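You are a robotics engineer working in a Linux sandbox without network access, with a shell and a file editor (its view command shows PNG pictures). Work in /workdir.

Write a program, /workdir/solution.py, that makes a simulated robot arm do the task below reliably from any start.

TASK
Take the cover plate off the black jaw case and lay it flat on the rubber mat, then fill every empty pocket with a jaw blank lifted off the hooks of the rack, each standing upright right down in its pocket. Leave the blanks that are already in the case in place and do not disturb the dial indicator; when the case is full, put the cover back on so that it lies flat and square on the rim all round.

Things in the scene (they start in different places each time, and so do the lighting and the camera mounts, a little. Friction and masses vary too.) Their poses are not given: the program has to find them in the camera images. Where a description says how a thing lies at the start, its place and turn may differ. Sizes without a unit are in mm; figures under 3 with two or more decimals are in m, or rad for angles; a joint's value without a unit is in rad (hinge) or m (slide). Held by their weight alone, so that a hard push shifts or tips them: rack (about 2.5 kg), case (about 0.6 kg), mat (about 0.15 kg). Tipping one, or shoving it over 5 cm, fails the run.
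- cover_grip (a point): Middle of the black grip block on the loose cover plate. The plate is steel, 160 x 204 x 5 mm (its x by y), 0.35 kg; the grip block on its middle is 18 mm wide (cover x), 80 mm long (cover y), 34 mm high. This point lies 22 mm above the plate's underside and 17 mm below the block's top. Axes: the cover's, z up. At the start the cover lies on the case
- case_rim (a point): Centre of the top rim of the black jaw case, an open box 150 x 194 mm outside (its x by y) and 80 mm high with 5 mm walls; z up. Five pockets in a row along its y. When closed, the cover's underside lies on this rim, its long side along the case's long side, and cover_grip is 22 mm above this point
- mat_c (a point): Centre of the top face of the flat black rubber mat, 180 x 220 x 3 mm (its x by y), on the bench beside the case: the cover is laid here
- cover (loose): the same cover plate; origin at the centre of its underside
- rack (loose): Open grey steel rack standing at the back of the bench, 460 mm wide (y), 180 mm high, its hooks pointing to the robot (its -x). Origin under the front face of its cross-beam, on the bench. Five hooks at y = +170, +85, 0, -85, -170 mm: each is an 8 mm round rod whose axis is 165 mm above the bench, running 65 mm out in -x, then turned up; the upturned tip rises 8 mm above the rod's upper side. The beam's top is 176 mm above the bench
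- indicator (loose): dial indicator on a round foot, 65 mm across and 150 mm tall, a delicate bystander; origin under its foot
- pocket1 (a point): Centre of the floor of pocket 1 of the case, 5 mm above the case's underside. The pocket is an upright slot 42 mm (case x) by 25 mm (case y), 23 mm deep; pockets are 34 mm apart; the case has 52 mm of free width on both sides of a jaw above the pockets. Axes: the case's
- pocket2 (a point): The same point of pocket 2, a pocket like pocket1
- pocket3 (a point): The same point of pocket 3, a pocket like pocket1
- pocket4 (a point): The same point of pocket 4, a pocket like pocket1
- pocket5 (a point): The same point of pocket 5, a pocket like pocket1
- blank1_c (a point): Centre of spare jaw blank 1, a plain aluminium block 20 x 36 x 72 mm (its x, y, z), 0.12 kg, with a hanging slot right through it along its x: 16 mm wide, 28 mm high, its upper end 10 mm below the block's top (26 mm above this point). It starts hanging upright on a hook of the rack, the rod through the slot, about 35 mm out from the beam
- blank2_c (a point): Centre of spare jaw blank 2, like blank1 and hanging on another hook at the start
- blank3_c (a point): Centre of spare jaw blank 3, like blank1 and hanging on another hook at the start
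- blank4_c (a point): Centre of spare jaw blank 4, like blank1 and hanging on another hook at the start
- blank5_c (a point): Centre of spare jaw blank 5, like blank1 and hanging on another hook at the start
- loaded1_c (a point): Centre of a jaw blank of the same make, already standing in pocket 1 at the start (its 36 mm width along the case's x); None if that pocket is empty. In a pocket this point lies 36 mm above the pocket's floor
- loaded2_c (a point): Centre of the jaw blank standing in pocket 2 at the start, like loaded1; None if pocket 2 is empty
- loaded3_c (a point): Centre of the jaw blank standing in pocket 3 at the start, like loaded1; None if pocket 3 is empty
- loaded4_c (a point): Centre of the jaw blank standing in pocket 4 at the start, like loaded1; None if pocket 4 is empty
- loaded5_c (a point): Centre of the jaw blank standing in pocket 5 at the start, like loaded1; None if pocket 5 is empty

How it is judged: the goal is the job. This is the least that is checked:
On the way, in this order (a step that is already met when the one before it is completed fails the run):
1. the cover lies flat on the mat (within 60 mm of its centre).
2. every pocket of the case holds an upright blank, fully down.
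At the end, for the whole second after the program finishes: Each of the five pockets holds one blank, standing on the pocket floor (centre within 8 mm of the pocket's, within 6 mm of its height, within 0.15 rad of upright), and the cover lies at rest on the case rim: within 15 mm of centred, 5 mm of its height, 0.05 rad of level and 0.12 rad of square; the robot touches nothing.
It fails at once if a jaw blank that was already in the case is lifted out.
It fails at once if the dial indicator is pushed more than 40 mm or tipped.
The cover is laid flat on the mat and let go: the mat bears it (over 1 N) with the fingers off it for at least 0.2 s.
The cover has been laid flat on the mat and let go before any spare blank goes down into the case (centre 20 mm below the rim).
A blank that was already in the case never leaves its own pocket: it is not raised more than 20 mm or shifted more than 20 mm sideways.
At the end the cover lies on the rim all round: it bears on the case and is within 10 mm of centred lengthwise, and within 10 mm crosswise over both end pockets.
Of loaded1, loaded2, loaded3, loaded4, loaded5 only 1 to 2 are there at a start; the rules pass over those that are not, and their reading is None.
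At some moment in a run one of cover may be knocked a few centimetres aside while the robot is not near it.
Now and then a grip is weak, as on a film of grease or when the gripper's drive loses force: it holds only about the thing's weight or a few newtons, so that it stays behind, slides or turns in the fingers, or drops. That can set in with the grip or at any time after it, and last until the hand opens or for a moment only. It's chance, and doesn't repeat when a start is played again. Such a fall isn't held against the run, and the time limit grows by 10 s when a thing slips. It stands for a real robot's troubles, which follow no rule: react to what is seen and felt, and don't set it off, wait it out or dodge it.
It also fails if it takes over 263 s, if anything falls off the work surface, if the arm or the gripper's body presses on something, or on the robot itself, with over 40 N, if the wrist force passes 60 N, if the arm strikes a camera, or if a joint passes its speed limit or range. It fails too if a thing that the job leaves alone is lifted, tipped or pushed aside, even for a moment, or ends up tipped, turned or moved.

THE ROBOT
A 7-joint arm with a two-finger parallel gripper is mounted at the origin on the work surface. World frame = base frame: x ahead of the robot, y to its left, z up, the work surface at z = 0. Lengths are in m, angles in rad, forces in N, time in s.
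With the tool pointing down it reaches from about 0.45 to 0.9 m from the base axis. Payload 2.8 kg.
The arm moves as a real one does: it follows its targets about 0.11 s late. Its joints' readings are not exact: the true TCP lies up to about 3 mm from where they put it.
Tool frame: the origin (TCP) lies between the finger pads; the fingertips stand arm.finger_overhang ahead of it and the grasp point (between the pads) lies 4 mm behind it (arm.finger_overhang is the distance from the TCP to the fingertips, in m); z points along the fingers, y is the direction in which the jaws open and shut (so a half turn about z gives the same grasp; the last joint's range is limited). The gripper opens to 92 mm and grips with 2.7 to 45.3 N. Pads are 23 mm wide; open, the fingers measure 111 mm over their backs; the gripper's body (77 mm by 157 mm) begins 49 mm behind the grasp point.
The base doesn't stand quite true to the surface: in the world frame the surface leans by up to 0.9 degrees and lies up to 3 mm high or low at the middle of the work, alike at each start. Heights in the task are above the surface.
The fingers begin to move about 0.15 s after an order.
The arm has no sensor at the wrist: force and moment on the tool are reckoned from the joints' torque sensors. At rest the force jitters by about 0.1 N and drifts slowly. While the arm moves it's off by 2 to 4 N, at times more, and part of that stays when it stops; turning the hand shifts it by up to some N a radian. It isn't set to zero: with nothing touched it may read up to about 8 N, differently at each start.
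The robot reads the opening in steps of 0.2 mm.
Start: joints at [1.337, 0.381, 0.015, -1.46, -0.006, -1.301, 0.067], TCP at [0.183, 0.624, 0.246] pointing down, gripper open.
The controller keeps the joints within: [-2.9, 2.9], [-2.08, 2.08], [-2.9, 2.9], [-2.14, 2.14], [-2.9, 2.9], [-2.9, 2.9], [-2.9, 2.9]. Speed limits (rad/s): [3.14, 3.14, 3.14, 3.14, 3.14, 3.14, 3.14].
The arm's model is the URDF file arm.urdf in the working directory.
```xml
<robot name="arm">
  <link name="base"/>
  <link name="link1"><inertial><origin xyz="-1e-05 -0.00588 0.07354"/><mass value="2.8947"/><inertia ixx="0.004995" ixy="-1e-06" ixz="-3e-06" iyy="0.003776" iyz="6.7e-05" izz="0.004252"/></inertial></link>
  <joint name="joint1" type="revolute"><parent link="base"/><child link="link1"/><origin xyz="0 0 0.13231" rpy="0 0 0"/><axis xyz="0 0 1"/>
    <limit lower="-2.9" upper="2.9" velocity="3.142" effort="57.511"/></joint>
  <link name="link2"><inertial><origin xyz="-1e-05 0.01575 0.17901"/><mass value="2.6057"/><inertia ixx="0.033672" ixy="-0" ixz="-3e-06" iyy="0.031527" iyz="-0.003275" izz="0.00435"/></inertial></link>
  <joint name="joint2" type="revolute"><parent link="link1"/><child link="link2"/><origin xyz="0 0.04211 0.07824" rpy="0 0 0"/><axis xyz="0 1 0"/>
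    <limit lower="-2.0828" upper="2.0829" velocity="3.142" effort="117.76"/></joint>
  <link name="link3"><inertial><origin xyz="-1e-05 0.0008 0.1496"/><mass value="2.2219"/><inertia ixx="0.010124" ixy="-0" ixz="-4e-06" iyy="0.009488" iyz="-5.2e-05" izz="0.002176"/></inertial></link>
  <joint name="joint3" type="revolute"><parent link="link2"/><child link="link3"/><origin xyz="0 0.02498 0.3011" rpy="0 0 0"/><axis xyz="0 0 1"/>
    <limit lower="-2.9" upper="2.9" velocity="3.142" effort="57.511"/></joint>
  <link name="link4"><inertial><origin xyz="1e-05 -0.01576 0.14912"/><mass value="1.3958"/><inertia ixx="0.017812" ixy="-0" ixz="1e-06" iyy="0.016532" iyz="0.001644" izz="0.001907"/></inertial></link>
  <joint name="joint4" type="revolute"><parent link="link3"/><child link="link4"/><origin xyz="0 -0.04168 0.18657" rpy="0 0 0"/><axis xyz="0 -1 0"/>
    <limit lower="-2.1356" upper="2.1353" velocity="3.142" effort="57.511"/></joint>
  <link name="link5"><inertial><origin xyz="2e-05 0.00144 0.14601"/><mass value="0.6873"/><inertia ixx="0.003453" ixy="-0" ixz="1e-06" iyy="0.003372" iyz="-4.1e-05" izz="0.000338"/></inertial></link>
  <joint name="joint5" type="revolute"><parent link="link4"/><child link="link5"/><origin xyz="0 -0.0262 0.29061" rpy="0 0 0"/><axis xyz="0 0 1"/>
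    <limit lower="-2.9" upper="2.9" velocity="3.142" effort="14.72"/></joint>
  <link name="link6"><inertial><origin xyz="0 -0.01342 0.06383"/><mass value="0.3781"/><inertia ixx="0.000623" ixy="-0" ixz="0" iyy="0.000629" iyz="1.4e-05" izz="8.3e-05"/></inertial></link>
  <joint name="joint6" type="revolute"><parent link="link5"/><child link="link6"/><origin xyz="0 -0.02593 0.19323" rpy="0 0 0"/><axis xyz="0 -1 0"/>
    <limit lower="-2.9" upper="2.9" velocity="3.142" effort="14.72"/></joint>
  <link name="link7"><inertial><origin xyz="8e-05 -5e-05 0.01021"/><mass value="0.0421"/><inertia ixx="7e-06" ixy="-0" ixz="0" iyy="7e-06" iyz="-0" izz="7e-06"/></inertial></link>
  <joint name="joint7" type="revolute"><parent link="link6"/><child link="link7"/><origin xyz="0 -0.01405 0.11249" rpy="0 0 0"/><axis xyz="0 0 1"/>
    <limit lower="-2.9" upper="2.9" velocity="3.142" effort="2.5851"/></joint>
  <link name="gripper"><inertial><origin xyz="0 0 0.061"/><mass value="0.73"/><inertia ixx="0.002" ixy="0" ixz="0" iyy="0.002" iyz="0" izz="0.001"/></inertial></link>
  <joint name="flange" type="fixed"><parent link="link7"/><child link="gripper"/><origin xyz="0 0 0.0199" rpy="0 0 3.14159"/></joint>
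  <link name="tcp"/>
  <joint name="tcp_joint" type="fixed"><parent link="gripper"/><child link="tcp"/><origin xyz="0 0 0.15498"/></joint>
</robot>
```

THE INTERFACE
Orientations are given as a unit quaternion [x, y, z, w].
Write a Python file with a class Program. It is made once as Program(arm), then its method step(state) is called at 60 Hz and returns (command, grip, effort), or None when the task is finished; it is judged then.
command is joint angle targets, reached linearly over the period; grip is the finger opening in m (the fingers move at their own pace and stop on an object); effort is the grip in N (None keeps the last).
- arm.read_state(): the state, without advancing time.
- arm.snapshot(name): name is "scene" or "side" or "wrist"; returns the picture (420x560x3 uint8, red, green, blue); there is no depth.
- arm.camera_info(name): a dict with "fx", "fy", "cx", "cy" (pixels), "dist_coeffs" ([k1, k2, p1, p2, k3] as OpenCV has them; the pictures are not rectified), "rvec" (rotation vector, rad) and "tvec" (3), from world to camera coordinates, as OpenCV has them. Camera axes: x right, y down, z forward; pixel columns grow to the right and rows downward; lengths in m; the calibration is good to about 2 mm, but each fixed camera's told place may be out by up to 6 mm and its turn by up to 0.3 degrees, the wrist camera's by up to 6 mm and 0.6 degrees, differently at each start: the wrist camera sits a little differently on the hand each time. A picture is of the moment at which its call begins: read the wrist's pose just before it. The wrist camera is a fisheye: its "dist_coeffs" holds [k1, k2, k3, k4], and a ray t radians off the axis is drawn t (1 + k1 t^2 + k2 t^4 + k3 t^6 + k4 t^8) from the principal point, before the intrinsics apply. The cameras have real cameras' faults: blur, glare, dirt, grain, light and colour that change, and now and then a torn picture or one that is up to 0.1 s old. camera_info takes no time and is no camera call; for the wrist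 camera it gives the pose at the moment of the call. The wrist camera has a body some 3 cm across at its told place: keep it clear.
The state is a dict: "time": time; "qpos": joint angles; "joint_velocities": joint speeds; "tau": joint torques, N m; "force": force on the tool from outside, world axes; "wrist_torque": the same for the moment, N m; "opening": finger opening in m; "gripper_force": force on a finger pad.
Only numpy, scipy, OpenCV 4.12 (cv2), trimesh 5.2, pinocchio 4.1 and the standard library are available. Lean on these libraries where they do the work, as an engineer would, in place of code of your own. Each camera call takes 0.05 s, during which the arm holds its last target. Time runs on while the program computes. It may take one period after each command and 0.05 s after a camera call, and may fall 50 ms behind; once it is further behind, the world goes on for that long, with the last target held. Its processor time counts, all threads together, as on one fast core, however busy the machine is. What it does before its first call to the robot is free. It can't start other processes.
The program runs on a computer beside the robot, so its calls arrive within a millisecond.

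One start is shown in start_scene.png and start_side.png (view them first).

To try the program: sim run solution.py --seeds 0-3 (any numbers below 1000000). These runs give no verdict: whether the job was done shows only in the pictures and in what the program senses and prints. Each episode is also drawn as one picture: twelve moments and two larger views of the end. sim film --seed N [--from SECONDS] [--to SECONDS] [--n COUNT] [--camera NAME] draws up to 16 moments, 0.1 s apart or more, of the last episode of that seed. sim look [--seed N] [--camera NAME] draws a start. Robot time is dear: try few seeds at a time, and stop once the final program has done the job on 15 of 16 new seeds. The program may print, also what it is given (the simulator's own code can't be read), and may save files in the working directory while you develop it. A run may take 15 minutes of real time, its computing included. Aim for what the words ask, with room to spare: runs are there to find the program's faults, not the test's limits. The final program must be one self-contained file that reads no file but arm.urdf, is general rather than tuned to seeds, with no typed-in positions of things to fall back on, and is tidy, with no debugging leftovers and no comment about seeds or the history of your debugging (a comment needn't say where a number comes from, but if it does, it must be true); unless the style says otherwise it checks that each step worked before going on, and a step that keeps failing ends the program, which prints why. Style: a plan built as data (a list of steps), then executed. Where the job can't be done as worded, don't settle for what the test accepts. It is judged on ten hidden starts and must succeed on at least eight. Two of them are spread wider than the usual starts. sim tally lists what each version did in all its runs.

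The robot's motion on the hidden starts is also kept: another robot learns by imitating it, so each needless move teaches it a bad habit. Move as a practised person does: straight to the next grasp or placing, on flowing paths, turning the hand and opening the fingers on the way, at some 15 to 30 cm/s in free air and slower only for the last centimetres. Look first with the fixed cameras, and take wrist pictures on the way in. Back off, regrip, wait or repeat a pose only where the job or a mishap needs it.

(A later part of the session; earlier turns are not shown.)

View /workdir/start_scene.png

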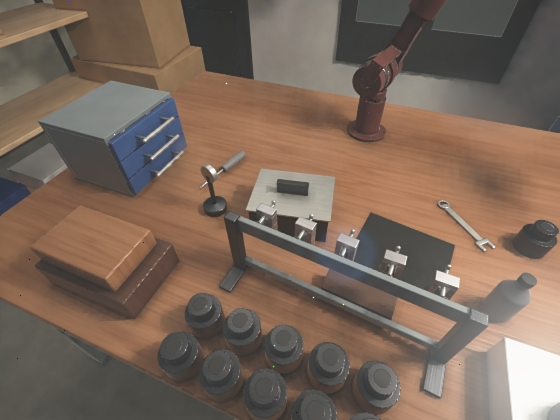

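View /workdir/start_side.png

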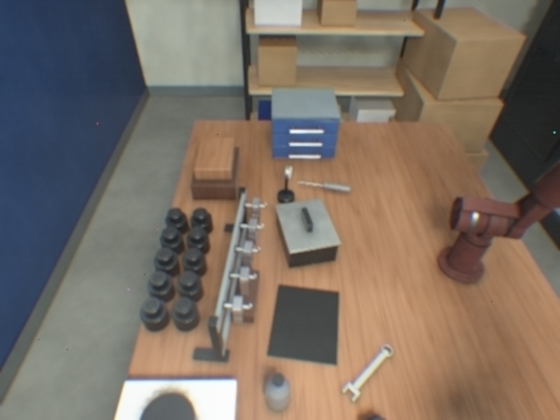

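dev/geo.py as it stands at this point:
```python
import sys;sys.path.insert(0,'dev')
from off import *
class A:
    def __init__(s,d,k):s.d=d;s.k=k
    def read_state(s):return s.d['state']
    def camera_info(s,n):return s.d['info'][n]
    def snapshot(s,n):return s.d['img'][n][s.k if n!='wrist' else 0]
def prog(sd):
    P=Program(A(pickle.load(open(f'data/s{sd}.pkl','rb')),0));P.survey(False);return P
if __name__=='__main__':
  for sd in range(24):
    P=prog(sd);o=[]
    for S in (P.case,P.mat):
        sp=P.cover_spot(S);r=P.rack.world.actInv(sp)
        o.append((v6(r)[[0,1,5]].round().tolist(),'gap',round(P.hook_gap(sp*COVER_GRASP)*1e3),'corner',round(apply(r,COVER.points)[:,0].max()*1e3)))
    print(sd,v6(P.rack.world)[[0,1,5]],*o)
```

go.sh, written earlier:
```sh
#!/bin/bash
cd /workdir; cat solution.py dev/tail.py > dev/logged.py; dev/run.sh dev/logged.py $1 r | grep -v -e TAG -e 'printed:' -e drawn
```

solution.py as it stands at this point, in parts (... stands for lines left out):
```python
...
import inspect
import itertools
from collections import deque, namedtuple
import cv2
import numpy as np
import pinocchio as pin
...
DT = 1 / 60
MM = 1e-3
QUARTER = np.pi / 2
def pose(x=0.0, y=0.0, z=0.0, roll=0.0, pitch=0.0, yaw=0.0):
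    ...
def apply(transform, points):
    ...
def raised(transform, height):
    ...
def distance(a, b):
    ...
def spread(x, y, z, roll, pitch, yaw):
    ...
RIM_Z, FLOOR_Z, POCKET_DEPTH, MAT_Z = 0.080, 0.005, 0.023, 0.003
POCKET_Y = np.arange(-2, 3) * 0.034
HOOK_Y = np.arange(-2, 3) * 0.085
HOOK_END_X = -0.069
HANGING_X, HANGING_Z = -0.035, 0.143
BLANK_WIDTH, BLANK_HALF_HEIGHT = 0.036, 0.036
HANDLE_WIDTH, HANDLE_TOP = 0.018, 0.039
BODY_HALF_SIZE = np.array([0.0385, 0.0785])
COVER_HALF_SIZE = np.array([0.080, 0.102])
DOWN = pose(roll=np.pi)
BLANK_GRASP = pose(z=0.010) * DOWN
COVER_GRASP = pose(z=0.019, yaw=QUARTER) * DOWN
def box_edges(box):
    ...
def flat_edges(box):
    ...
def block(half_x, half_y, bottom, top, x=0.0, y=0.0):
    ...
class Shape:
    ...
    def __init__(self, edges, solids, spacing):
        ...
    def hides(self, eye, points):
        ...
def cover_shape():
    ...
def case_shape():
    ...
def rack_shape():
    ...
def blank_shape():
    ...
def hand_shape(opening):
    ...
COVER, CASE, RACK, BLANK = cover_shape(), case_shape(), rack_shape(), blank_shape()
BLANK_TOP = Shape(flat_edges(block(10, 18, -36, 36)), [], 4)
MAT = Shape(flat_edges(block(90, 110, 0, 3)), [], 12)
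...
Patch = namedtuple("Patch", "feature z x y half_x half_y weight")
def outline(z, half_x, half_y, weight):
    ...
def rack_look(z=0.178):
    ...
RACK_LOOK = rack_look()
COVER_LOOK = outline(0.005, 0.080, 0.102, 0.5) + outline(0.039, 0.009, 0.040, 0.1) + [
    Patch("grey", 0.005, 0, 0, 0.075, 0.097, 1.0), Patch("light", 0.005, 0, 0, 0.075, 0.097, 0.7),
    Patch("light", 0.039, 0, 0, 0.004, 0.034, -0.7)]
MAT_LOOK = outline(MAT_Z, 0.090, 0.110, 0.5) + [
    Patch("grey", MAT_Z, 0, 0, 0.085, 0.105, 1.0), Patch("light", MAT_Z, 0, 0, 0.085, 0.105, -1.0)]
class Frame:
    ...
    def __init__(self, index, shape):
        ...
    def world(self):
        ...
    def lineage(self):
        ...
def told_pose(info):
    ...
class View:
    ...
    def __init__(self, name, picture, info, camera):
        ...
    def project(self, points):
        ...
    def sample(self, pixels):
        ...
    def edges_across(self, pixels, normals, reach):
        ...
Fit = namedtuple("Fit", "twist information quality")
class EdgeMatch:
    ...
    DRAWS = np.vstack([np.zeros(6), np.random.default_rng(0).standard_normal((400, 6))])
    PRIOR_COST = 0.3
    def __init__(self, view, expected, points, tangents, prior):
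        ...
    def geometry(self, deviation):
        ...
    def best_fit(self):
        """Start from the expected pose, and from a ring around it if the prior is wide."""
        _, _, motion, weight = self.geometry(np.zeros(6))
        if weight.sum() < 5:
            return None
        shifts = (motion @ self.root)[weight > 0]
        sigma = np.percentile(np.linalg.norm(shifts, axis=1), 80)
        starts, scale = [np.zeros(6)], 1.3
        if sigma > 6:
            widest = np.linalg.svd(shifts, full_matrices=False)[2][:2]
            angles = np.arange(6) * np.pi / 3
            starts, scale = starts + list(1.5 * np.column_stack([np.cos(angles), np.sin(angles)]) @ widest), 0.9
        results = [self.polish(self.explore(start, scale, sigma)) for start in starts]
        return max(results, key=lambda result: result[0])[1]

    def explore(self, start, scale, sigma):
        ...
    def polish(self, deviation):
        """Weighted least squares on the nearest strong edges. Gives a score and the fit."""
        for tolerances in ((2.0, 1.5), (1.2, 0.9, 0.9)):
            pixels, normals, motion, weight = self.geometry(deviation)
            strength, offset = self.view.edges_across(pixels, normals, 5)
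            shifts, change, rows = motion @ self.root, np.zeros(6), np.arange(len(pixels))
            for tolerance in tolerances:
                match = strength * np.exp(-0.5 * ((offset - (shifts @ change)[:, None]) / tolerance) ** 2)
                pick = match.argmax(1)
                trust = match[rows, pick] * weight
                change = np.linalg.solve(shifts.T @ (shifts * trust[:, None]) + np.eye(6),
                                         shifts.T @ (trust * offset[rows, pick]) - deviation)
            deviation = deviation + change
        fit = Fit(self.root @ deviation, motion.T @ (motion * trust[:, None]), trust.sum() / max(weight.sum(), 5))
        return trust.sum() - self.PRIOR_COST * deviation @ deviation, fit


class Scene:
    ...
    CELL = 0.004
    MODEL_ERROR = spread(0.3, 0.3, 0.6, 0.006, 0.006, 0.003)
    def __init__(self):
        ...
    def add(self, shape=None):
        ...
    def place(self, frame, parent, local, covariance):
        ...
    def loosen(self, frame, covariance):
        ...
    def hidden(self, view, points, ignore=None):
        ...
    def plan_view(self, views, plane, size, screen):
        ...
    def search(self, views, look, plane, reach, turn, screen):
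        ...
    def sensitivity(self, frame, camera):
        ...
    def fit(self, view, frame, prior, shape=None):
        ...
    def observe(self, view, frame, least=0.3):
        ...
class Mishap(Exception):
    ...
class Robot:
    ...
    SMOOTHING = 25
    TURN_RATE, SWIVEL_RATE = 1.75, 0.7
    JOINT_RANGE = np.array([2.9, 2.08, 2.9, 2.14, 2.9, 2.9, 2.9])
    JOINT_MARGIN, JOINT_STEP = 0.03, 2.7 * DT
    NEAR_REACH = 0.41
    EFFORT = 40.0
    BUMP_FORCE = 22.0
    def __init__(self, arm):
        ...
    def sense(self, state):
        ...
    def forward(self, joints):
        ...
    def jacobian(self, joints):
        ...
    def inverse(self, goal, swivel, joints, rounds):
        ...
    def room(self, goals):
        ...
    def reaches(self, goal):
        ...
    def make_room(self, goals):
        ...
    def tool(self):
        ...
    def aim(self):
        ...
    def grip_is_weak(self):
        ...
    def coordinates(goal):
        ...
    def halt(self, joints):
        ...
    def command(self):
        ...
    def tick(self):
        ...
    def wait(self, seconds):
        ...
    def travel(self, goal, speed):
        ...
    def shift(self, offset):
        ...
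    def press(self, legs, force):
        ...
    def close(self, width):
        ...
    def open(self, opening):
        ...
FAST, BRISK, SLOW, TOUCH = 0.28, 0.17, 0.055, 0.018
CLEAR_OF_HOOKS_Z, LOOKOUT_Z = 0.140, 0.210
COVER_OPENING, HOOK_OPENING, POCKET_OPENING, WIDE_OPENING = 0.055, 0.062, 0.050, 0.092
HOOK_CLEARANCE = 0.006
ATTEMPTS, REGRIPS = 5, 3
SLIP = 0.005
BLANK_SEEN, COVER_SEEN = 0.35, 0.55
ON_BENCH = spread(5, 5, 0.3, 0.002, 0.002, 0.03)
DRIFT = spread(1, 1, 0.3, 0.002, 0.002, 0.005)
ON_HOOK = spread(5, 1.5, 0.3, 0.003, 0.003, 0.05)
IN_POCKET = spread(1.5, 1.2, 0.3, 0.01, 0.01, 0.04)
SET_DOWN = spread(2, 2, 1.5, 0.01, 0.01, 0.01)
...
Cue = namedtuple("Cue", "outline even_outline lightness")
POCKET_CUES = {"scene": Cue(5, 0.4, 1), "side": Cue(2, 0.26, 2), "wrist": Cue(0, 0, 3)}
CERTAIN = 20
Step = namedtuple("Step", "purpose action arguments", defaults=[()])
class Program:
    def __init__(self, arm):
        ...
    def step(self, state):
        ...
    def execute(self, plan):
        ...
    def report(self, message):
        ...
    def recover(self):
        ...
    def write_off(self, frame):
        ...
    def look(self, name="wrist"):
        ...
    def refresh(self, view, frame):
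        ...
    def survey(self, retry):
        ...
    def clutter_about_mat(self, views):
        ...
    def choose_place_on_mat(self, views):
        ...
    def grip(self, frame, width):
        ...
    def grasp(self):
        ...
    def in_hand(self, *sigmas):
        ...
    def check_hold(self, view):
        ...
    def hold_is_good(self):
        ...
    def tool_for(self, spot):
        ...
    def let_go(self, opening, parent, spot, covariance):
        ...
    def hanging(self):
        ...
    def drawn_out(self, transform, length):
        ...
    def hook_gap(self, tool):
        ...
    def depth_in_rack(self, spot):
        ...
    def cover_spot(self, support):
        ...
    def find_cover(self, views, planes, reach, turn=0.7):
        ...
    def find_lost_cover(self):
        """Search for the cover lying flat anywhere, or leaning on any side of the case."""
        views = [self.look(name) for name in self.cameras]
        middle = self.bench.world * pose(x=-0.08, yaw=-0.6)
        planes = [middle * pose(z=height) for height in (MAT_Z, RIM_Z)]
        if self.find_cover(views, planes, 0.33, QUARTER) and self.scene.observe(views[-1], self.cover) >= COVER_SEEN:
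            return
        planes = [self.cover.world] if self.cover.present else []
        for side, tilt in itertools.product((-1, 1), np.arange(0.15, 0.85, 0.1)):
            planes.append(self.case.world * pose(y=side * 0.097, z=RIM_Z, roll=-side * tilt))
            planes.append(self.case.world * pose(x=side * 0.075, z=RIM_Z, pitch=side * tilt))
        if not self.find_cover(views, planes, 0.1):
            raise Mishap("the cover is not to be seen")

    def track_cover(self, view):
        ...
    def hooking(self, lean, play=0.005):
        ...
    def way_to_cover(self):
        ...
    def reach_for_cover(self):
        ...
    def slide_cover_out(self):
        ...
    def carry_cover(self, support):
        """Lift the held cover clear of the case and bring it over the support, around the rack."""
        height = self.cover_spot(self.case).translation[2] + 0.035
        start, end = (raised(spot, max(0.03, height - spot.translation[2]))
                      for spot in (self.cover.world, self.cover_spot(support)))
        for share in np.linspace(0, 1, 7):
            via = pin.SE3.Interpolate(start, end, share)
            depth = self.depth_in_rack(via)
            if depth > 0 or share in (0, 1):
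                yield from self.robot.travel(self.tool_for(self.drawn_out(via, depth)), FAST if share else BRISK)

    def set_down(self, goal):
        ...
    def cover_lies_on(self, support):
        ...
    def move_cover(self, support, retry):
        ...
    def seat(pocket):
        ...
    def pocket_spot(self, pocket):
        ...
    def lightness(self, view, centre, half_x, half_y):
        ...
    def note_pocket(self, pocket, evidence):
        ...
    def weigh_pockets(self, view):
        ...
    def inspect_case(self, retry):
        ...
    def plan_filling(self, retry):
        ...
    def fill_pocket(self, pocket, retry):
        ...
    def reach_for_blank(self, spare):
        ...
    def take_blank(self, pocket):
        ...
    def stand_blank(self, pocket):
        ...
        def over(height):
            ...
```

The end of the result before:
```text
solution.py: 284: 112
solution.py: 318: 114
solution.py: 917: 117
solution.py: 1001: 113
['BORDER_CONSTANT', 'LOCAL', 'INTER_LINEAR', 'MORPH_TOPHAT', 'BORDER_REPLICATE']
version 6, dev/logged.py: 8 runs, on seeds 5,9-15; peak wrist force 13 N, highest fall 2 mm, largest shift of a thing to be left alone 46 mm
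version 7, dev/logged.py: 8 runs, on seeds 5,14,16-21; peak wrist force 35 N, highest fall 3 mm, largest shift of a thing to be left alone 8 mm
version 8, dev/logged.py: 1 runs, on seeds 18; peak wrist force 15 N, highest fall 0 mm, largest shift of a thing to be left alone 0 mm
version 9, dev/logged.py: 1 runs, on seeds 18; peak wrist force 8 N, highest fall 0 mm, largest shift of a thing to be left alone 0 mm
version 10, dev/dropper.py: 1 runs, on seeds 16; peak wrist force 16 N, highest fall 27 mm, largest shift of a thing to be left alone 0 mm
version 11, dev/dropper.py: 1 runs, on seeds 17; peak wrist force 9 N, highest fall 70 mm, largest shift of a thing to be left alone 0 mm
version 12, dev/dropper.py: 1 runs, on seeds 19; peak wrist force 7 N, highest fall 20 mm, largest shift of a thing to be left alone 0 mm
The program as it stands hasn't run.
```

```bash
cd /workdir && python3 - <<'E'
s=open('solution.py').read()
def rep(a,b):
    global s
    assert s.count(a)==1,(s.count(a),a)
    s=s.replace(a,b)
rep('''            starts, scale = starts + list(1.5 * np.column_stack([np.cos(angles), np.sin(angles)]) @ widest), 0.9
''','''            starts += list(1.5 * np.column_stack([np.cos(angles), np.sin(angles)]) @ widest)
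            scale = 0.9
''')
rep('''        fit = Fit(self.root @ deviation, motion.T @ (motion * trust[:, None]), trust.sum() / max(weight.sum(), 5))
''','''        quality = trust.sum() / max(weight.sum(), 5)
        fit = Fit(self.root @ deviation, motion.T @ (motion * trust[:, None]), quality)
''')
rep('''        if self.find_cover(views, planes, 0.33, QUARTER) and self.scene.observe(views[-1], self.cover) >= COVER_SEEN:
            return
''','''        lies_flat = self.find_cover(views, planes, 0.33, QUARTER)
        if lies_flat and self.scene.observe(views[-1], self.cover) >= COVER_SEEN:
            return
''')
rep('''                yield from self.robot.travel(self.tool_for(self.drawn_out(via, depth)), FAST if share else BRISK)
''','''                goal = self.tool_for(self.drawn_out(via, depth))
                yield from self.robot.travel(goal, FAST if share else BRISK)
''')
open('solution.py','w').write(s)
E
dev/go.sh 5; sim tally | tail -2; ls -t pics | head -1
```

```text
seed 5: ran (35.38 s, 0.44 s of it while the program computed)
  peaks (forces smoothed over 0.04 s; joint_speed as a share of its limit): {'wrist_N': 11.95, 'joint_speed': 0.76}
    34.1 s: done: the case is full and closed
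1 run
version 13, dev/logged.py: 1 runs, on seeds 5; peak wrist force 12 N, highest fall 0 mm, largest shift of a thing to be left alone 0 mm
The program as it stands hasn't run.
film_61_5.png
```

View /workdir/pics/film_61_5.png

```bash
cd /workdir && sed -n 610,960p solution.py
```

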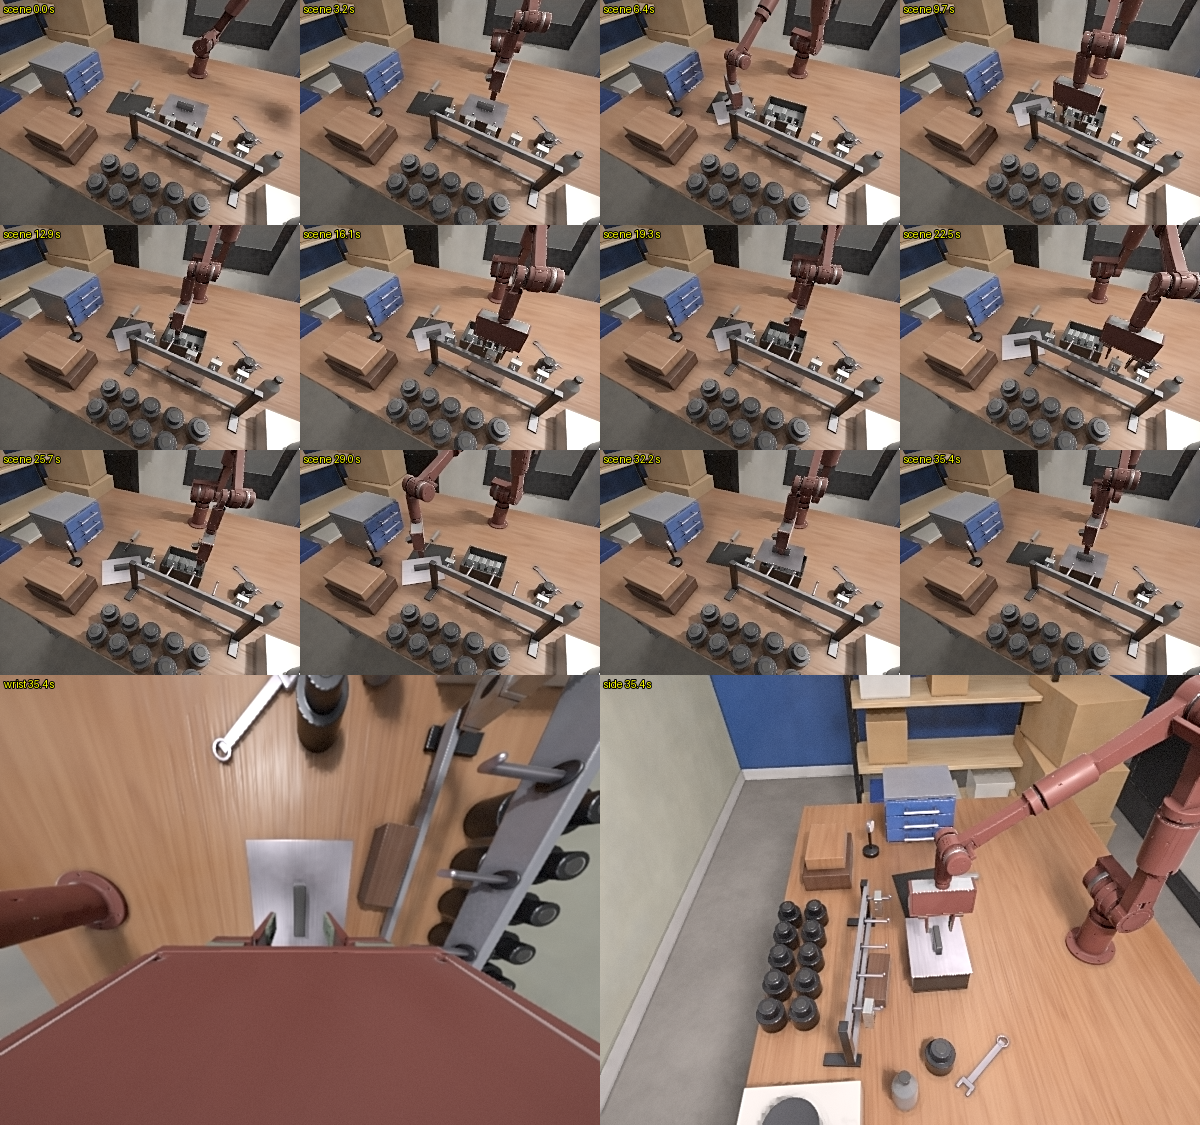

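```text
        if abs(self.state["opening"] - width) > 0.003:
            raise Mishap(f"the fingers closed to {self.state['opening'] / MM:.0f} mm, not {width / MM:.0f}")
        self.held_width = width

    def open(self, opening):
        """Open the fingers, and wait until they are clear of what they held."""
        clear = min(opening - 0.002, self.state["opening"] + 0.006)
        self.held_width, self.opening = None, opening
        for _ in range(round(1.0 / DT)):
            if self.state["opening"] > clear:
                break
            yield


# ---------------------------------------------------------------------------------------------
# The job
# ---------------------------------------------------------------------------------------------

FAST, BRISK, SLOW, TOUCH = 0.28, 0.17, 0.055, 0.018
CLEAR_OF_HOOKS_Z, LOOKOUT_Z = 0.140, 0.210
COVER_OPENING, HOOK_OPENING, POCKET_OPENING, WIDE_OPENING = 0.055, 0.062, 0.050, 0.092
HOOK_CLEARANCE = 0.006
ATTEMPTS, REGRIPS = 5, 3
SLIP = 0.005
BLANK_SEEN, COVER_SEEN = 0.35, 0.55

ON_BENCH = spread(5, 5, 0.3, 0.002, 0.002, 0.03)
DRIFT = spread(1, 1, 0.3, 0.002, 0.002, 0.005)
ON_HOOK = spread(5, 1.5, 0.3, 0.003, 0.003, 0.05)
IN_POCKET = spread(1.5, 1.2, 0.3, 0.01, 0.01, 0.04)
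SET_DOWN = spread(2, 2, 1.5, 0.01, 0.01, 0.01)

# How much a blank top's outline and its lightness count, by camera, towards a pocket being full.
Cue = namedtuple("Cue", "outline even_outline lightness")
POCKET_CUES = {"scene": Cue(5, 0.4, 1), "side": Cue(2, 0.26, 2), "wrist": Cue(0, 0, 3)}
CERTAIN = 20

Step = namedtuple("Step", "purpose action arguments", defaults=[()])


class Program:
    def __init__(self, arm):
        self.arm = arm
        self.scene = scene = Scene()
        self.bench, self.hand = scene.add(), scene.add()
        self.cameras = {name: scene.add() for name in ("scene", "side", "wrist")}
        self.cover, self.case = scene.add(COVER), scene.add(CASE)
        self.rack, self.mat = scene.add(RACK), scene.add(MAT)
        self.spares = [scene.add(BLANK) for _ in HOOK_Y]
        self.pockets = [scene.add(BLANK) for _ in POCKET_Y]
        self.fullness = np.zeros(len(POCKET_Y))
        self.place_on_mat, self.mat_is_clear = pose(z=MAT_Z), True
        self.held = None
        self.robot = Robot(arm)
        self.job = self.execute([
            Step("find the things", self.survey),
            Step("lay the cover on the mat", self.move_cover, (self.mat,)),
            Step("look into the case", self.inspect_case),
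            Step("put the cover back on the case", self.move_cover, (self.case,)),
        ])

    def step(self, state):
        self.robot.sense(state)
        if next(self.job, "finished") == "finished":
            return None
        return self.robot.command()

    def execute(self, plan):
        """Run the steps in turn. A step may give further steps, which come next."""
        while plan:
            step = plan.pop(0)
            for attempt in range(ATTEMPTS):
                try:
                    if attempt:
                        yield from self.recover()
                    outcome = step.action(*step.arguments, retry=attempt > 0)
                    if inspect.isgenerator(outcome):
                        outcome = yield from outcome
                    plan[:0] = outcome or []
                    break
                except Mishap as mishap:
                    self.report(f"trying to {step.purpose}, {mishap}")
            else:
                self.report(f"giving up: could not {step.purpose} in {ATTEMPTS} attempts")
                return
        self.report("done: the case is full and closed")

    def report(self, message):
        print(f"{self.robot.state['time']:.1f} s: {message}")

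    def recover(self):
        """Let go of all but a blank that is still held, and rise clear."""
        robot = self.robot
        if self.held is self.cover and robot.held_width:
            yield from self.set_down(raised(robot.aim, 0.019 - robot.point[2]))
            robot.held_width = None
        if not robot.held_width:
            if self.held:
                self.write_off(self.held)
            self.held = None
            yield from robot.open(max(robot.opening, POCKET_OPENING))
        height = CLEAR_OF_HOOKS_Z if self.held else LOOKOUT_Z
        yield from robot.travel(raised(robot.aim, max(0, height - robot.point[2])), BRISK)
        yield from robot.wait(0.4)

    def write_off(self, frame):
        """Note that a held thing is gone; a blank lost while still on its rod hangs there yet."""
        frame.present = False
        x, y, z = self.rack.world.actInv(self.robot.tool * frame.local).translation
        if frame in self.spares and x > HOOK_END_X - 0.025 and z > RIM_Z:
            hanging = pose(max(x, HOOK_END_X + 0.018), HOOK_Y[self.spares.index(frame)], HANGING_Z)
            self.scene.place(frame, self.rack, hanging, 2 * ON_HOOK)

    # -- looking --------------------------------------------------------------------------------

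    def look(self, name="wrist"):
        """Take a picture. The hand's pose in it is the less sure the faster it moves."""
        state, info = self.arm.read_state(), self.arm.camera_info(name)
        picture = self.arm.snapshot(name)
        scene, camera, tool = self.scene, self.cameras[name], self.robot.forward(state["qpos"])
        smear = 0.04 * self.robot.jacobian(state["qpos"]) @ state["joint_velocities"]
        scene.place(self.hand, None, tool * pin.exp6(-smear / 2),
                    spread(0.3, 0.3, 0.3, 0.001, 0.001, 0.001) + np.outer(smear, smear))
        self.hand.shape = hand_shape(state["opening"])
        if not camera.present and name == "wrist":
            scene.place(camera, self.hand, tool.actInv(told_pose(info)), spread(3, 3, 3, *[0.005] * 3))
        elif not camera.present:
            scene.place(camera, None, told_pose(info), spread(3, 3, 3, *[0.003] * 3))
        elif name != "wrist":
            scene.loosen(camera, spread(1.5, 1.5, 1.5, *[0.001] * 3))
        return View(name, picture, info, camera)

    def refresh(self, view, frame):
        """Update a thing's pose, trusting the new picture more than the old ones. Tells if it is seen."""
        self.scene.loosen(frame, DRIFT)
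        return self.scene.observe(view, frame) >= 0.3

    def survey(self, retry):
        """Find the cover, the mat and the rack with the fixed cameras, and the wrist camera's mount."""
        scene = self.scene
        scene.place(self.bench, None, pose(x=0.55), spread(0, 0, 3, 0.01, 0.01, 0))
        views = [self.look("scene"), self.look("side")]
        things = {"cover": (self.cover, COVER_LOOK, RIM_Z), "mat": (self.mat, MAT_LOOK, 0),
                  "rack": (self.rack, RACK_LOOK, 0)}
        for name, (frame, look, height) in things.items():
            score, found = scene.search(views, look, self.bench.world * pose(z=height), 0.33, 0.7, self.hand)
            if score < 1.7:
                raise Mishap(f"the {name} is not to be seen")
            scene.place(frame, self.bench, self.bench.world.actInv(found), ON_BENCH)
        for spare, y in zip(self.spares, HOOK_Y):
            scene.place(spare, self.rack, pose(HANGING_X, y, HANGING_Z), ON_HOOK)
        for view in views:
            for frame in (self.cover, self.mat, self.rack):
                scene.observe(view, frame)
        for spare in self.spares:
            scene.observe(views[0], spare)
            scene.loosen(spare, spread(2, 1.5, 0, 0, 0, 0.04))
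        scene.loosen(self.bench, spread(0, 0, 2, 0.005, 0.005, 0))
        scene.loosen(self.rack, ON_BENCH)
        scene.place(self.case, self.bench, self.cover.local * pose(z=-RIM_Z), ON_BENCH)
        if scene.observe(self.look(), self.hand) < 0.3:
            raise Mishap("the fingers are not to be seen in the wrist picture")
        self.choose_place_on_mat(views)
        goals = [self.cover_spot(self.mat) * COVER_GRASP]
        goals += [self.pocket_spot(pocket) * BLANK_GRASP for pocket in (0, -1)]
        self.robot.make_room(goals)

    def clutter_about_mat(self, views):
        """Points, in the mat's axes, where all views show neither bare mat nor bare bench."""
        x, y = np.meshgrid(*[np.arange(-63, 64) * 0.003] * 2)
        points = np.column_stack([x.ravel(), y.ravel(), np.full(x.size, 0.006)])
        grid = apply(self.mat.world, points)
        off_mat = (np.abs(x) > 0.099) | (np.abs(y) > 0.119)
        on_mat = (np.abs(x) < 0.085) & (np.abs(y) < 0.105)
        seen, bare = np.zeros(x.shape, bool), np.zeros(x.shape, bool)
        for view in views:
            pixels, _, inside = view.project(apply(view.camera.world.inverse(), grid))
            log = np.log(view.sample(pixels.reshape(*x.shape, 2)) + 10)
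            light, red = log.mean(2), log[..., 0] - log[..., 2]
            thin = cv2.morphologyEx(light, cv2.MORPH_TOPHAT, np.ones((13, 13))) > 0.3
            not_wood = (red < 0.6 * np.median(red[off_mat])) | (light < np.median(light[off_mat]) - 0.6)
            thing = (on_mat & thin) | (off_mat & not_wood)
            hidden = (~inside | self.scene.hidden(view, grid)).reshape(x.shape)
            clear = cv2.dilate(hidden.astype(np.uint8), np.ones((9, 9))) == 0
            seen |= clear
            bare |= clear & (cv2.dilate(thing.astype(np.uint8), np.ones((3, 3))) == 0)
        return points[(seen & ~bare).ravel()]

    def choose_place_on_mat(self, views):
        """Put the cover's place as near the mat's middle as will keep it off any tool lying there."""
        clutter = self.clutter_about_mat(views)
        shifts, turns = np.arange(-9, 10) * 0.006, np.arange(-10, 5) * 0.15
        places = [place for place in itertools.product(shifts, shifts, turns) if np.hypot(*place[:2]) < 0.053]
        places.sort(key=lambda place: np.hypot(*place[:2]) + 0.07 * abs(place[2]))
        for margin, (x, y, turn) in itertools.product((0.005, 0.002), places):
            place = pose(x, y, MAT_Z, yaw=turn)
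            if (np.abs(apply(place.inverse(), clutter)[:, :2]) < COVER_HALF_SIZE + margin).all(1).sum() > 2:
                continue
            spot = self.mat.world * place
            by_case = np.abs(apply(self.case.world.actInv(spot), COVER.points)[:, :2]) < [0.085, 0.107]
            by_rack = self.depth_in_rack(spot) > 0 or self.hook_gap(spot * COVER_GRASP) < 2 * HOOK_CLEARANCE
            if not (by_case.all(1).any() or by_rack) and self.robot.reaches(spot * COVER_GRASP):
                self.place_on_mat = place
                return
        self.mat_is_clear = False
        self.report("the mat has no clear place for the cover, which may not lie quite flat there")

    # -- holding --------------------------------------------------------------------------------

    def grip(self, frame, width):
        """Close on a thing; the fingers centre it and square it up. Gives the picture taken then."""
        yield from self.robot.wait(0.2)
        yield from self.robot.close(width)
        self.held = frame
        error = self.robot.tool.actInv(frame.world * self.grasp)
        x, _, z = error.translation
        local = pose(x, 0, z, pitch=pin.rpy.matrixToRpy(error.rotation)[1]) * self.grasp.inverse()
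        self.scene.place(frame, self.hand, local, self.in_hand(3, 0.3, 0.8, 0.004, 0.008, 0.006))
        view = self.look()
        self.scene.observe(view, frame)
        return view

    @property
    def grasp(self):
        return COVER_GRASP if self.held is self.cover else BLANK_GRASP

    def in_hand(self, *sigmas):
        """The covariance of the held thing's pose, from deviations about the grasp in tool axes."""
        return self.grasp.action @ spread(*sigmas) @ self.grasp.action.T

    def check_hold(self, view):
        """See how the held thing sits in the fingers. Gives how far it has slipped down them."""
        scene, frame = self.scene, self.held
        firm = self.in_hand(0.5, 0.3, 0.5, 0.004, 0.005, 0.004)
        same = scene.fit(view, frame, firm)
        moved = scene.fit(view, frame, self.in_hand(1.5, 0.3, 9, 0.004, 0.07, 0.004))
        slip = 0.0
        if same and moved and moved.quality > max(0.3, same.quality + 0.08):
            # Only a shift across the line of sight is seen well enough to count.
            after = frame.local * pin.exp6(moved.twist)
            shift = (after * self.grasp).translation - (frame.local * self.grasp).translation
            sight = view.camera.local.translation
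            slip = np.linalg.norm(np.cross(shift, sight)) / np.linalg.norm(sight[:2])
            if slip > SLIP / 2 or np.linalg.norm(moved.twist[3:]) > 0.06:
                scene.place(frame, self.hand, after, 4 * firm)
        scene.observe(view, frame)
        return slip

    def hold_is_good(self):
        return self.check_hold(self.look()) < SLIP and not self.robot.grip_is_weak

    def tool_for(self, spot):
        """The tool pose that brings the held thing to a pose."""
        return spot * self.held.local.inverse()

    def let_go(self, opening, parent, spot, covariance):
        """Open the fingers, expecting the held thing to stay at a spot."""
        frame, self.held = self.held, None
        self.scene.place(frame, parent, parent.world.actInv(spot), covariance)
        yield from self.robot.open(opening)

    # -- keeping clear of the rack --------------------------------------------------------------

    def hanging(self):
        return [spare for spare in self.spares if spare.present and spare.parent is self.rack]

    def drawn_out(self, transform, length):
        """A pose moved the way the hooks point."""
        return pose(*-length * self.rack.world.rotation[:, 0]) * transform

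    def hook_gap(self, tool):
        """The gap, seen along the tool, from its body or camera to the hooks and what hangs on them."""
        radius = 0.004
        balls = [apply(self.rack.world, np.array([[HOOK_END_X + radius, y, 0.167] for y in HOOK_Y]))]
        corners = np.array([[-0.006, y, -0.032] for y in (-0.014, 0.014)])
        balls += [apply(spare.world, corners) for spare in self.hanging()]
        balls = apply(tool.inverse(), np.vstack(balls))[:, :2]
        outside = np.abs(balls) - BODY_HALF_SIZE
        to_body = np.linalg.norm(np.maximum(outside, 0), axis=1) + np.minimum(outside.max(1), 0)
        to_camera = np.linalg.norm(balls - self.cameras["wrist"].local.translation[:2], axis=1) - 0.025
        return min(to_body.min(), to_camera.min()) - radius

    def depth_in_rack(self, spot):
        """How far the cover, at some pose, reaches into the space kept for the hanging blanks."""
        x, y, _ = apply(self.rack.world.actInv(spot), COVER.points).T
        return np.max(x[np.abs(y) < 0.245] - (HANGING_X - 0.022), initial=0)

    # -- the cover ------------------------------------------------------------------------------

    def cover_spot(self, support):
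        return support.world * (pose(z=RIM_Z) if support is self.case else self.place_on_mat)

    def find_cover(self, views, planes, reach, turn=0.7):
        """Search for the cover on some planes, and fit it where it is found best. Tells if it is found."""
        scene = self.scene
        score, found = max((scene.search(views, COVER_LOOK, plane, reach, turn, self.hand)
                            for plane in planes), key=lambda result: result[0])
        if score < 1.9:
            return False
        scene.place(self.cover, self.bench, self.bench.world.actInv(found), spread(4, 4, 2, 0.03, 0.03, 0.03))
        for view in views:
            scene.observe(view, self.cover)
        return True

    def find_lost_cover(self):
        """Search for the cover lying flat anywhere, or leaning on any side of the case."""
        views = [self.look(name) for name in self.cameras]
        middle = self.bench.world * pose(x=-0.08, yaw=-0.6)
        planes = [middle * pose(z=height) for height in (MAT_Z, RIM_Z)]
        lies_flat = self.find_cover(views, planes, 0.33, QUARTER)
        if lies_flat and self.scene.observe(views[-1], self.cover) >= COVER_SEEN:
            return
        planes = [self.cover.world] if self.cover.present else []
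        for side, tilt in itertools.product((-1, 1), np.arange(0.15, 0.85, 0.1)):
            planes.append(self.case.world * pose(y=side * 0.097, z=RIM_Z, roll=-side * tilt))
            planes.append(self.case.world * pose(x=side * 0.075, z=RIM_Z, pitch=side * tilt))
        if not self.find_cover(views, planes, 0.1):
            raise Mishap("the cover is not to be seen")

    def track_cover(self, view):
        """Update the cover from a wrist picture, searching around if it is not where it was."""
        self.scene.loosen(self.cover, spread(4, 4, 0.5, 0.002, 0.002, 0.02))
        if self.scene.observe(view, self.cover, COVER_SEEN) < COVER_SEEN:
            if not self.find_cover([view], [self.cover.world], 0.12):
                raise Mishap("the cover is not where it was")

    def hooking(self, lean, play=0.005):
        """The pose of the wide-open hand, leaning back, with one finger just behind the grip block."""
        finger = self.cover.world * pose(x=HANDLE_WIDTH / 2 + play, z=HANDLE_TOP, pitch=-lean)
        return finger * pose(x=-WIDE_OPENING / 2, z=0.075 * lean - 0.020, yaw=QUARTER) * DOWN

    def way_to_cover(self):
        """The tool pose and opening to go for: the grasp, unless the hooks leave no room for it."""
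        ways = [(self.cover.world * COVER_GRASP, COVER_OPENING)]
        ways += [(self.hooking(lean), WIDE_OPENING) for lean in np.linspace(0, 0.25, 11)]
        for tool, opening in ways:
            if self.hook_gap(tool) > HOOK_CLEARANCE:
                return tool, opening
        raise Mishap("the cover lies too far under the rack")

    def reach_for_cover(self):
        """Come down over the cover's grip block, looking on the way in."""
        robot = self.robot
        goal, opening = self.way_to_cover()
        for _ in range(3):
            robot.make_room([goal])
            rise = max(0.08, CLEAR_OF_HOOKS_Z - goal.translation[2])
            above = goal * pose(z=rise / goal.rotation[2, 2])
            if robot.point[2] < CLEAR_OF_HOOKS_Z and distance(robot.aim, above) > 0.1:
                yield from robot.travel(raised(robot.aim, CLEAR_OF_HOOKS_Z - robot.point[2]), FAST)
            robot.opening = opening
```

```bash
cd /workdir && cat > dev/wide.py <<'E'
import sys;sys.path.insert(0,'dev')
from geo import *
rows=[]
for sd in range(24):
  for k in range(3):
    P=Program(A(pickle.load(open(f'data/s{sd}.pkl','rb')),k));S=P.scene
    S.place(P.bench,None,pose(x=.55),spread(0,0,3,.01,.01,0));V=[P.look('scene'),P.look('side')];o=[]
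    for look,h in((COVER_LOOK,RIM_Z),(MAT_LOOK,0),(RACK_LOOK,0)):
        a=S.search(V,look,P.bench.world*pose(z=h),.33,.7,P.hand);b=S.search(V,look,P.bench.world*pose(z=h),.42,.7,P.hand)
        if distance(a[1],b[1])>.008: print('DIFF',sd,k,a[0],b[0],v6(a[1]),v6(b[1]))
        o+=[b[0],*v6(b[1])[[0,1,5]]]
    rows.append(o)
rows=np.array(rows);print(rows.min(0));print(rows.max(0))
E
python3 dev/wide.py
```

```text
[   2.3  413.9 -206.6  -11.5    2.1  403.6 -264.6  -11.5    2.3  607.3  -36.6  -11.5]
[  3.  508.8 240.4  11.5   2.9 490.  176.3  11.5   3.1 692.8  90.7  14.3]
```

```bash
cd /workdir && python3 - <<'E'
s=open('solution.py').read()
def rep(a,b):
    global s
    assert s.count(a)==1,(s.count(a),a)
    s=s.replace(a,b)
rep('''            score, found = scene.search(views, look, self.bench.world * pose(z=height), 0.33, 0.7, self.hand)
''','''            plane = self.bench.world * pose(z=height)
            score, found = scene.search(views, look, plane, SEARCH_REACH, SEARCH_TURN, self.hand)
''')
rep("self.find_cover(views, planes, 0.33, QUARTER)","self.find_cover(views, planes, SEARCH_REACH, QUARTER)")
rep("reach, turn=0.7):","reach, turn=SEARCH_TURN):")
rep("HOOK_CLEARANCE = 0.006\n","HOOK_CLEARANCE = 0.006\nSEARCH_REACH, SEARCH_TURN = 0.40, 0.7\n")
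open('solution.py','w').write(s)
E
sed -n 960,1260p solution.py
```

```text
            if robot.point[2] < CLEAR_OF_HOOKS_Z and distance(robot.aim, above) > 0.1:
                yield from robot.travel(raised(robot.aim, CLEAR_OF_HOOKS_Z - robot.point[2]), FAST)
            robot.opening = opening
            yield from robot.travel(above, FAST)
            yield from robot.travel(goal * pose(z=-0.036), BRISK)
            view = self.look()
            self.track_cover(view)
            self.scene.observe(view, self.hand)
            expected, (goal, opening) = goal, self.way_to_cover()
            if distance(goal, expected) < 0.012:
                break
        yield from robot.travel(goal * pose(z=-0.012), BRISK)
        if opening == WIDE_OPENING:
            yield from robot.travel(goal, SLOW)
            yield from self.slide_cover_out()

    def slide_cover_out(self):
        """Pull the hooked cover back, keeping the finger's height, until the hand has room to grip it."""
        robot = self.robot
        height = (robot.aim * pose(y=WIDE_OPENING / 2)).translation[2]
        for _ in range(3):
            for length in np.arange(0, 0.1, 0.002):
                lay = self.cover.local * pose(x=-length)
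                if self.hook_gap(self.bench.world * lay * COVER_GRASP) > 2.5 * HOOK_CLEARANCE:
                    break
            self.scene.place(self.cover, self.bench, lay, SET_DOWN)
            goal = self.hooking(0, play=-0.008)  # The arm gives under the pull.
            yield from robot.travel(raised(goal, height - goal.translation[2]), 1.5 * SLOW)
            yield from robot.wait(0.3)
            self.track_cover(self.look())
            goal, opening = self.way_to_cover()
            if opening == COVER_OPENING:
                yield from robot.travel(goal, 2 * SLOW)
                robot.opening = opening
                return
        raise Mishap("the cover does not slide out from under the hooks")

    def carry_cover(self, support):
        """Lift the held cover clear of the case and bring it over the support, around the rack."""
        height = self.cover_spot(self.case).translation[2] + 0.035
        start, end = (raised(spot, max(0.03, height - spot.translation[2]))
                      for spot in (self.cover.world, self.cover_spot(support)))
        for share in np.linspace(0, 1, 7):
            via = pin.SE3.Interpolate(start, end, share)
            depth = self.depth_in_rack(via)
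            if depth > 0 or share in (0, 1):
                goal = self.tool_for(self.drawn_out(via, depth))
                yield from self.robot.travel(goal, FAST if share else BRISK)

    def set_down(self, goal):
        """Lower the held cover until it is borne."""
        yield from self.robot.press([(raised(goal, 0.004), SLOW), (raised(goal, -0.003), TOUCH)], 6.5)

    def cover_lies_on(self, support):
        error = self.cover_spot(support).actInv(self.cover.world)
        roll, pitch, yaw = np.abs(pin.rpy.matrixToRpy(error.rotation))
        off_centre, off_square = (0.005, 0.04) if support is self.case else (0.008, 0.1)
        high, tilted = (0.004, 0.03) if support is self.case or self.mat_is_clear else (0.008, 0.09)
        return (np.abs(error.translation[:2]).max() < off_centre and yaw < off_square
                and abs(error.translation[2]) < high and max(roll, pitch) < tilted)

    def move_cover(self, support, retry):
        """Take the cover from wherever it lies, and lay it on the mat or the case."""
        robot = self.robot
        if retry:
            self.find_lost_cover()
            if self.cover_lies_on(support):
                return
        elif support is self.case:
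            self.find_cover([self.look("scene"), self.look("side")], [self.cover_spot(self.mat)], 0.18)

        yield from self.reach_for_cover()
        for _ in range(REGRIPS):
            lay = self.cover.world
            yield from robot.travel(lay * COVER_GRASP, 2 * SLOW)
            yield from self.grip(self.cover, HANDLE_WIDTH)
            carrying = self.carry_cover(support)
            yield from itertools.islice(carrying, round(0.37 / DT))
            if self.hold_is_good():
                break
            self.report("the grip on the cover is weak, gripping again")
            robot.halt(robot.joints)
            yield from robot.press([(lay * COVER_GRASP, SLOW)], 6.5)
            yield from self.let_go(COVER_OPENING, self.bench, lay, SET_DOWN)
            self.track_cover(self.look())
        else:
            raise Mishap("the cover does not come along")
        yield from carrying

        yield from robot.travel(raised(self.tool_for(self.cover_spot(support)), 0.015), BRISK)
        self.check_hold(self.look())
        yield from self.set_down(self.tool_for(self.cover_spot(support)))
        yield from self.let_go(COVER_OPENING, self.bench, self.cover_spot(support), SET_DOWN)
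        self.track_cover(self.look())
        if not self.cover_lies_on(support):
            raise Mishap("the cover does not lie flat and square")
        if support is self.case:
            yield from robot.travel(raised(robot.aim, 0.06), BRISK)
            yield from robot.wait(0.5)

    # -- the pockets ----------------------------------------------------------------------------

    @staticmethod
    def seat(pocket):
        """The pose, in the case, of a blank that stands in a pocket."""
        return pose(y=POCKET_Y[pocket], z=FLOOR_Z + BLANK_HALF_HEIGHT, yaw=QUARTER)

    def pocket_spot(self, pocket):
        """The pose in which to insert a blank: leaning a little if the hand would graze a hook."""
        upright = self.case.world * self.seat(pocket)
        lean = np.clip((HOOK_CLEARANCE + 0.002 - self.hook_gap(upright * BLANK_GRASP)) / 0.1, 0, 0.13)
        pivot = pose(z=POCKET_DEPTH / 2 - BLANK_HALF_HEIGHT)
        return upright * pivot * pose(roll=-lean) * pivot.inverse()

    def lightness(self, view, centre, half_x, half_y):
        """The log brightness of a level patch in the case, or None if it is hidden."""
        corners = np.array(list(itertools.product((-half_x, 0, half_x), (-half_y, half_y), [0])))
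        points = apply(self.case.world, centre + corners)
        pixels, _, inside = view.project(apply(view.camera.world.inverse(), points))
        clear = inside & ~self.scene.hidden(view, points)
        if clear.sum() < 4:
            return None
        return float(np.log(np.median(view.sample(pixels[clear][None]).mean(2)) + 10))

    def note_pocket(self, pocket, evidence):
        self.fullness[pocket] += evidence
        self.pockets[pocket].present = self.fullness[pocket] > 0

    def weigh_pockets(self, view):
        """Add what a view tells of each pocket: a blank's top is outlined, and lighter than the nest."""
        cue = POCKET_CUES[view.name]
        for frame in self.pockets:
            frame.present = False
        nest = [self.lightness(view, (x, y, FLOOR_Z + POCKET_DEPTH + MM), 0.005, 0.01)
                for x in (-0.036, 0.036) for y in POCKET_Y]
        nest = [value for value in nest if value is not None]
        evidence = np.zeros(len(POCKET_Y))
        for pocket, frame in enumerate(self.pockets):
            top = self.lightness(view, (0, POCKET_Y[pocket], FLOOR_Z + 2 * BLANK_HALF_HEIGHT), 0.011, 0.004)
            if top is not None and nest:
                evidence[pocket] += cue.lightness * np.clip(top - np.median(nest), -0.4, 0.4)
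            fit = self.scene.fit(view, frame, IN_POCKET, BLANK_TOP) if cue.outline else None
            if fit:
                evidence[pocket] += cue.outline * (fit.quality - cue.even_outline)
        for pocket, amount in enumerate(evidence):
            self.note_pocket(pocket, amount)

    def inspect_case(self, retry):
        """Find the open case with the fixed cameras, and see which pockets hold a blank."""
        scene = self.scene
        views = [self.look("scene"), self.look("side")]
        scene.loosen(self.case, ON_BENCH)
        if max([scene.observe(view, self.case) for view in views]) < 0.3:
            raise Mishap("the open case is not to be seen")
        for pocket, frame in enumerate(self.pockets):
            scene.place(frame, self.case, self.seat(pocket), IN_POCKET)
        for view in views:
            self.weigh_pockets(view)
        scene.loosen(self.case, spread(2.5, 2.5, 0, 0, 0, 0.01))
        return self.plan_filling(retry)

    def plan_filling(self, retry):
        """Give a step for each empty pocket, and then this check again."""
        steps = [Step(f"fill pocket {pocket + 1}", self.fill_pocket, (pocket,))
                 for pocket in np.flatnonzero(self.fullness <= 0)]
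        if steps:
            return steps + [Step("check that the case is full", self.plan_filling)]
        if self.held:
            raise Mishap("a blank is left over in the hand")

    def fill_pocket(self, pocket, retry):
        if retry and not self.held:
            # A dropped blank may have landed in a pocket.
            self.fullness[self.fullness < 0] = -1
            for name in ("scene", "wrist"):
                self.weigh_pockets(self.look(name))
        if self.fullness[pocket] > 0:
            return
        if not self.held:
            yield from self.take_blank(pocket)
        yield from self.stand_blank(pocket)

    # -- the blanks -----------------------------------------------------------------------------

    def reach_for_blank(self, spare):
        """Come in over the hook's tip, looking on the way."""
        robot = self.robot
        if robot.point[2] < CLEAR_OF_HOOKS_Z:
            yield from robot.travel(raised(robot.aim, CLEAR_OF_HOOKS_Z - robot.point[2]), FAST)
        robot.opening = HOOK_OPENING
        yield from robot.travel(spare.world * BLANK_GRASP * pose(x=-0.05, z=-0.042), FAST)
        yield from robot.travel(spare.world * BLANK_GRASP * pose(x=-0.014, z=-0.013), 0.14)
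        yield from robot.travel(spare.world * BLANK_GRASP * pose(x=-0.003, z=-0.003), SLOW)
        for _ in range(3):
            self.scene.loosen(self.rack, DRIFT)
            if self.scene.observe(self.look(), spare, BLANK_SEEN) >= BLANK_SEEN:
                return
            self.scene.loosen(spare, spread(6, 3, 0, 0, 0, 0.03))
            yield from robot.wait(0.2)
        spare.present = False
        raise Mishap("no blank hangs on the hook")

    def take_blank(self, pocket):
        """Lift the spare blank nearest to a pocket off its hook."""
        robot = self.robot
        if not self.hanging():
            raise Mishap("no spare blank is left on the rack")
        spare = min(self.hanging(), key=lambda frame: distance(frame.world, self.pocket_spot(pocket)))
        yield from self.reach_for_blank(spare)

        # Lift the slot clear of the upturned tip, and make sure of it before drawing the blank off.
        for _ in range(REGRIPS):
            hung = spare.world
            yield from robot.travel(hung * BLANK_GRASP, SLOW)
            spare.present = False  # Unless the fingers find it, it is not tried again.
            view = yield from self.grip(spare, BLANK_WIDTH)
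            for neighbour in self.hanging():
                self.scene.observe(view, neighbour, BLANK_SEEN)
            to_go = self.rack.world.actInv(spare.world).translation[0] - HOOK_END_X + 0.029
            lifted = raised(robot.aim, 0.015)
            yield from robot.travel(lifted, 0.07)
            yield from robot.travel(self.drawn_out(lifted, 0.010), 0.035)
            if self.hold_is_good():
                break
            self.report("the grip on the blank is weak, gripping again")
            robot.halt(robot.joints)
            yield from robot.press([(hung * BLANK_GRASP, SLOW)], 5)
            yield from self.let_go(HOOK_OPENING, self.rack, hung, ON_HOOK)
            self.scene.observe(self.look(), spare)
        else:
            raise Mishap("the blank does not come along")
        yield from robot.travel(self.drawn_out(lifted, to_go), BRISK)

    def stand_blank(self, pocket):
        """Carry the held blank to a pocket and stand it on the floor."""
        robot = self.robot

        def over(height):
            return raised(self.tool_for(self.pocket_spot(pocket)), height)

        yield from robot.travel(over(0.108), FAST)
        yield from robot.travel(over(POCKET_DEPTH + 0.018), BRISK)
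        before = over(0)
        view = self.look()
        self.check_hold(view)
        if not self.refresh(view, self.case):
            raise Mishap("the case is not to be seen")
        self.weigh_pockets(view)
        robot.shift(over(0).translation - before.translation)
        yield from robot.press([(over(0.005), SLOW), (over(-0.002), TOUCH)], 5)

        view = self.look()
        self.check_hold(view)
        self.refresh(view, self.case)
        error = self.pocket_spot(pocket).actInv(self.held.world).translation
        if abs(error[2] - 2 * BLANK_HALF_HEIGHT) < 0.008:
            self.note_pocket(pocket, CERTAIN)
            raise Mishap("the pocket already holds a blank")
        if error[2] > POCKET_DEPTH / 2 or np.abs(error[:2]).max() > 0.006:
            raise Mishap(f"the blank stopped {error[2] / MM:.0f} mm above the pocket's floor")
        blank = self.held
        yield from self.let_go(POCKET_OPENING, self.case, self.case.world * self.seat(pocket), IN_POCKET)
        stands = error[2] < 0.004 or self.scene.observe(self.look(), blank) >= BLANK_SEEN
        blank.present = False
        if not stands:
            raise Mishap("the blank has not settled in its pocket")
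        self.note_pocket(pocket, CERTAIN)
```

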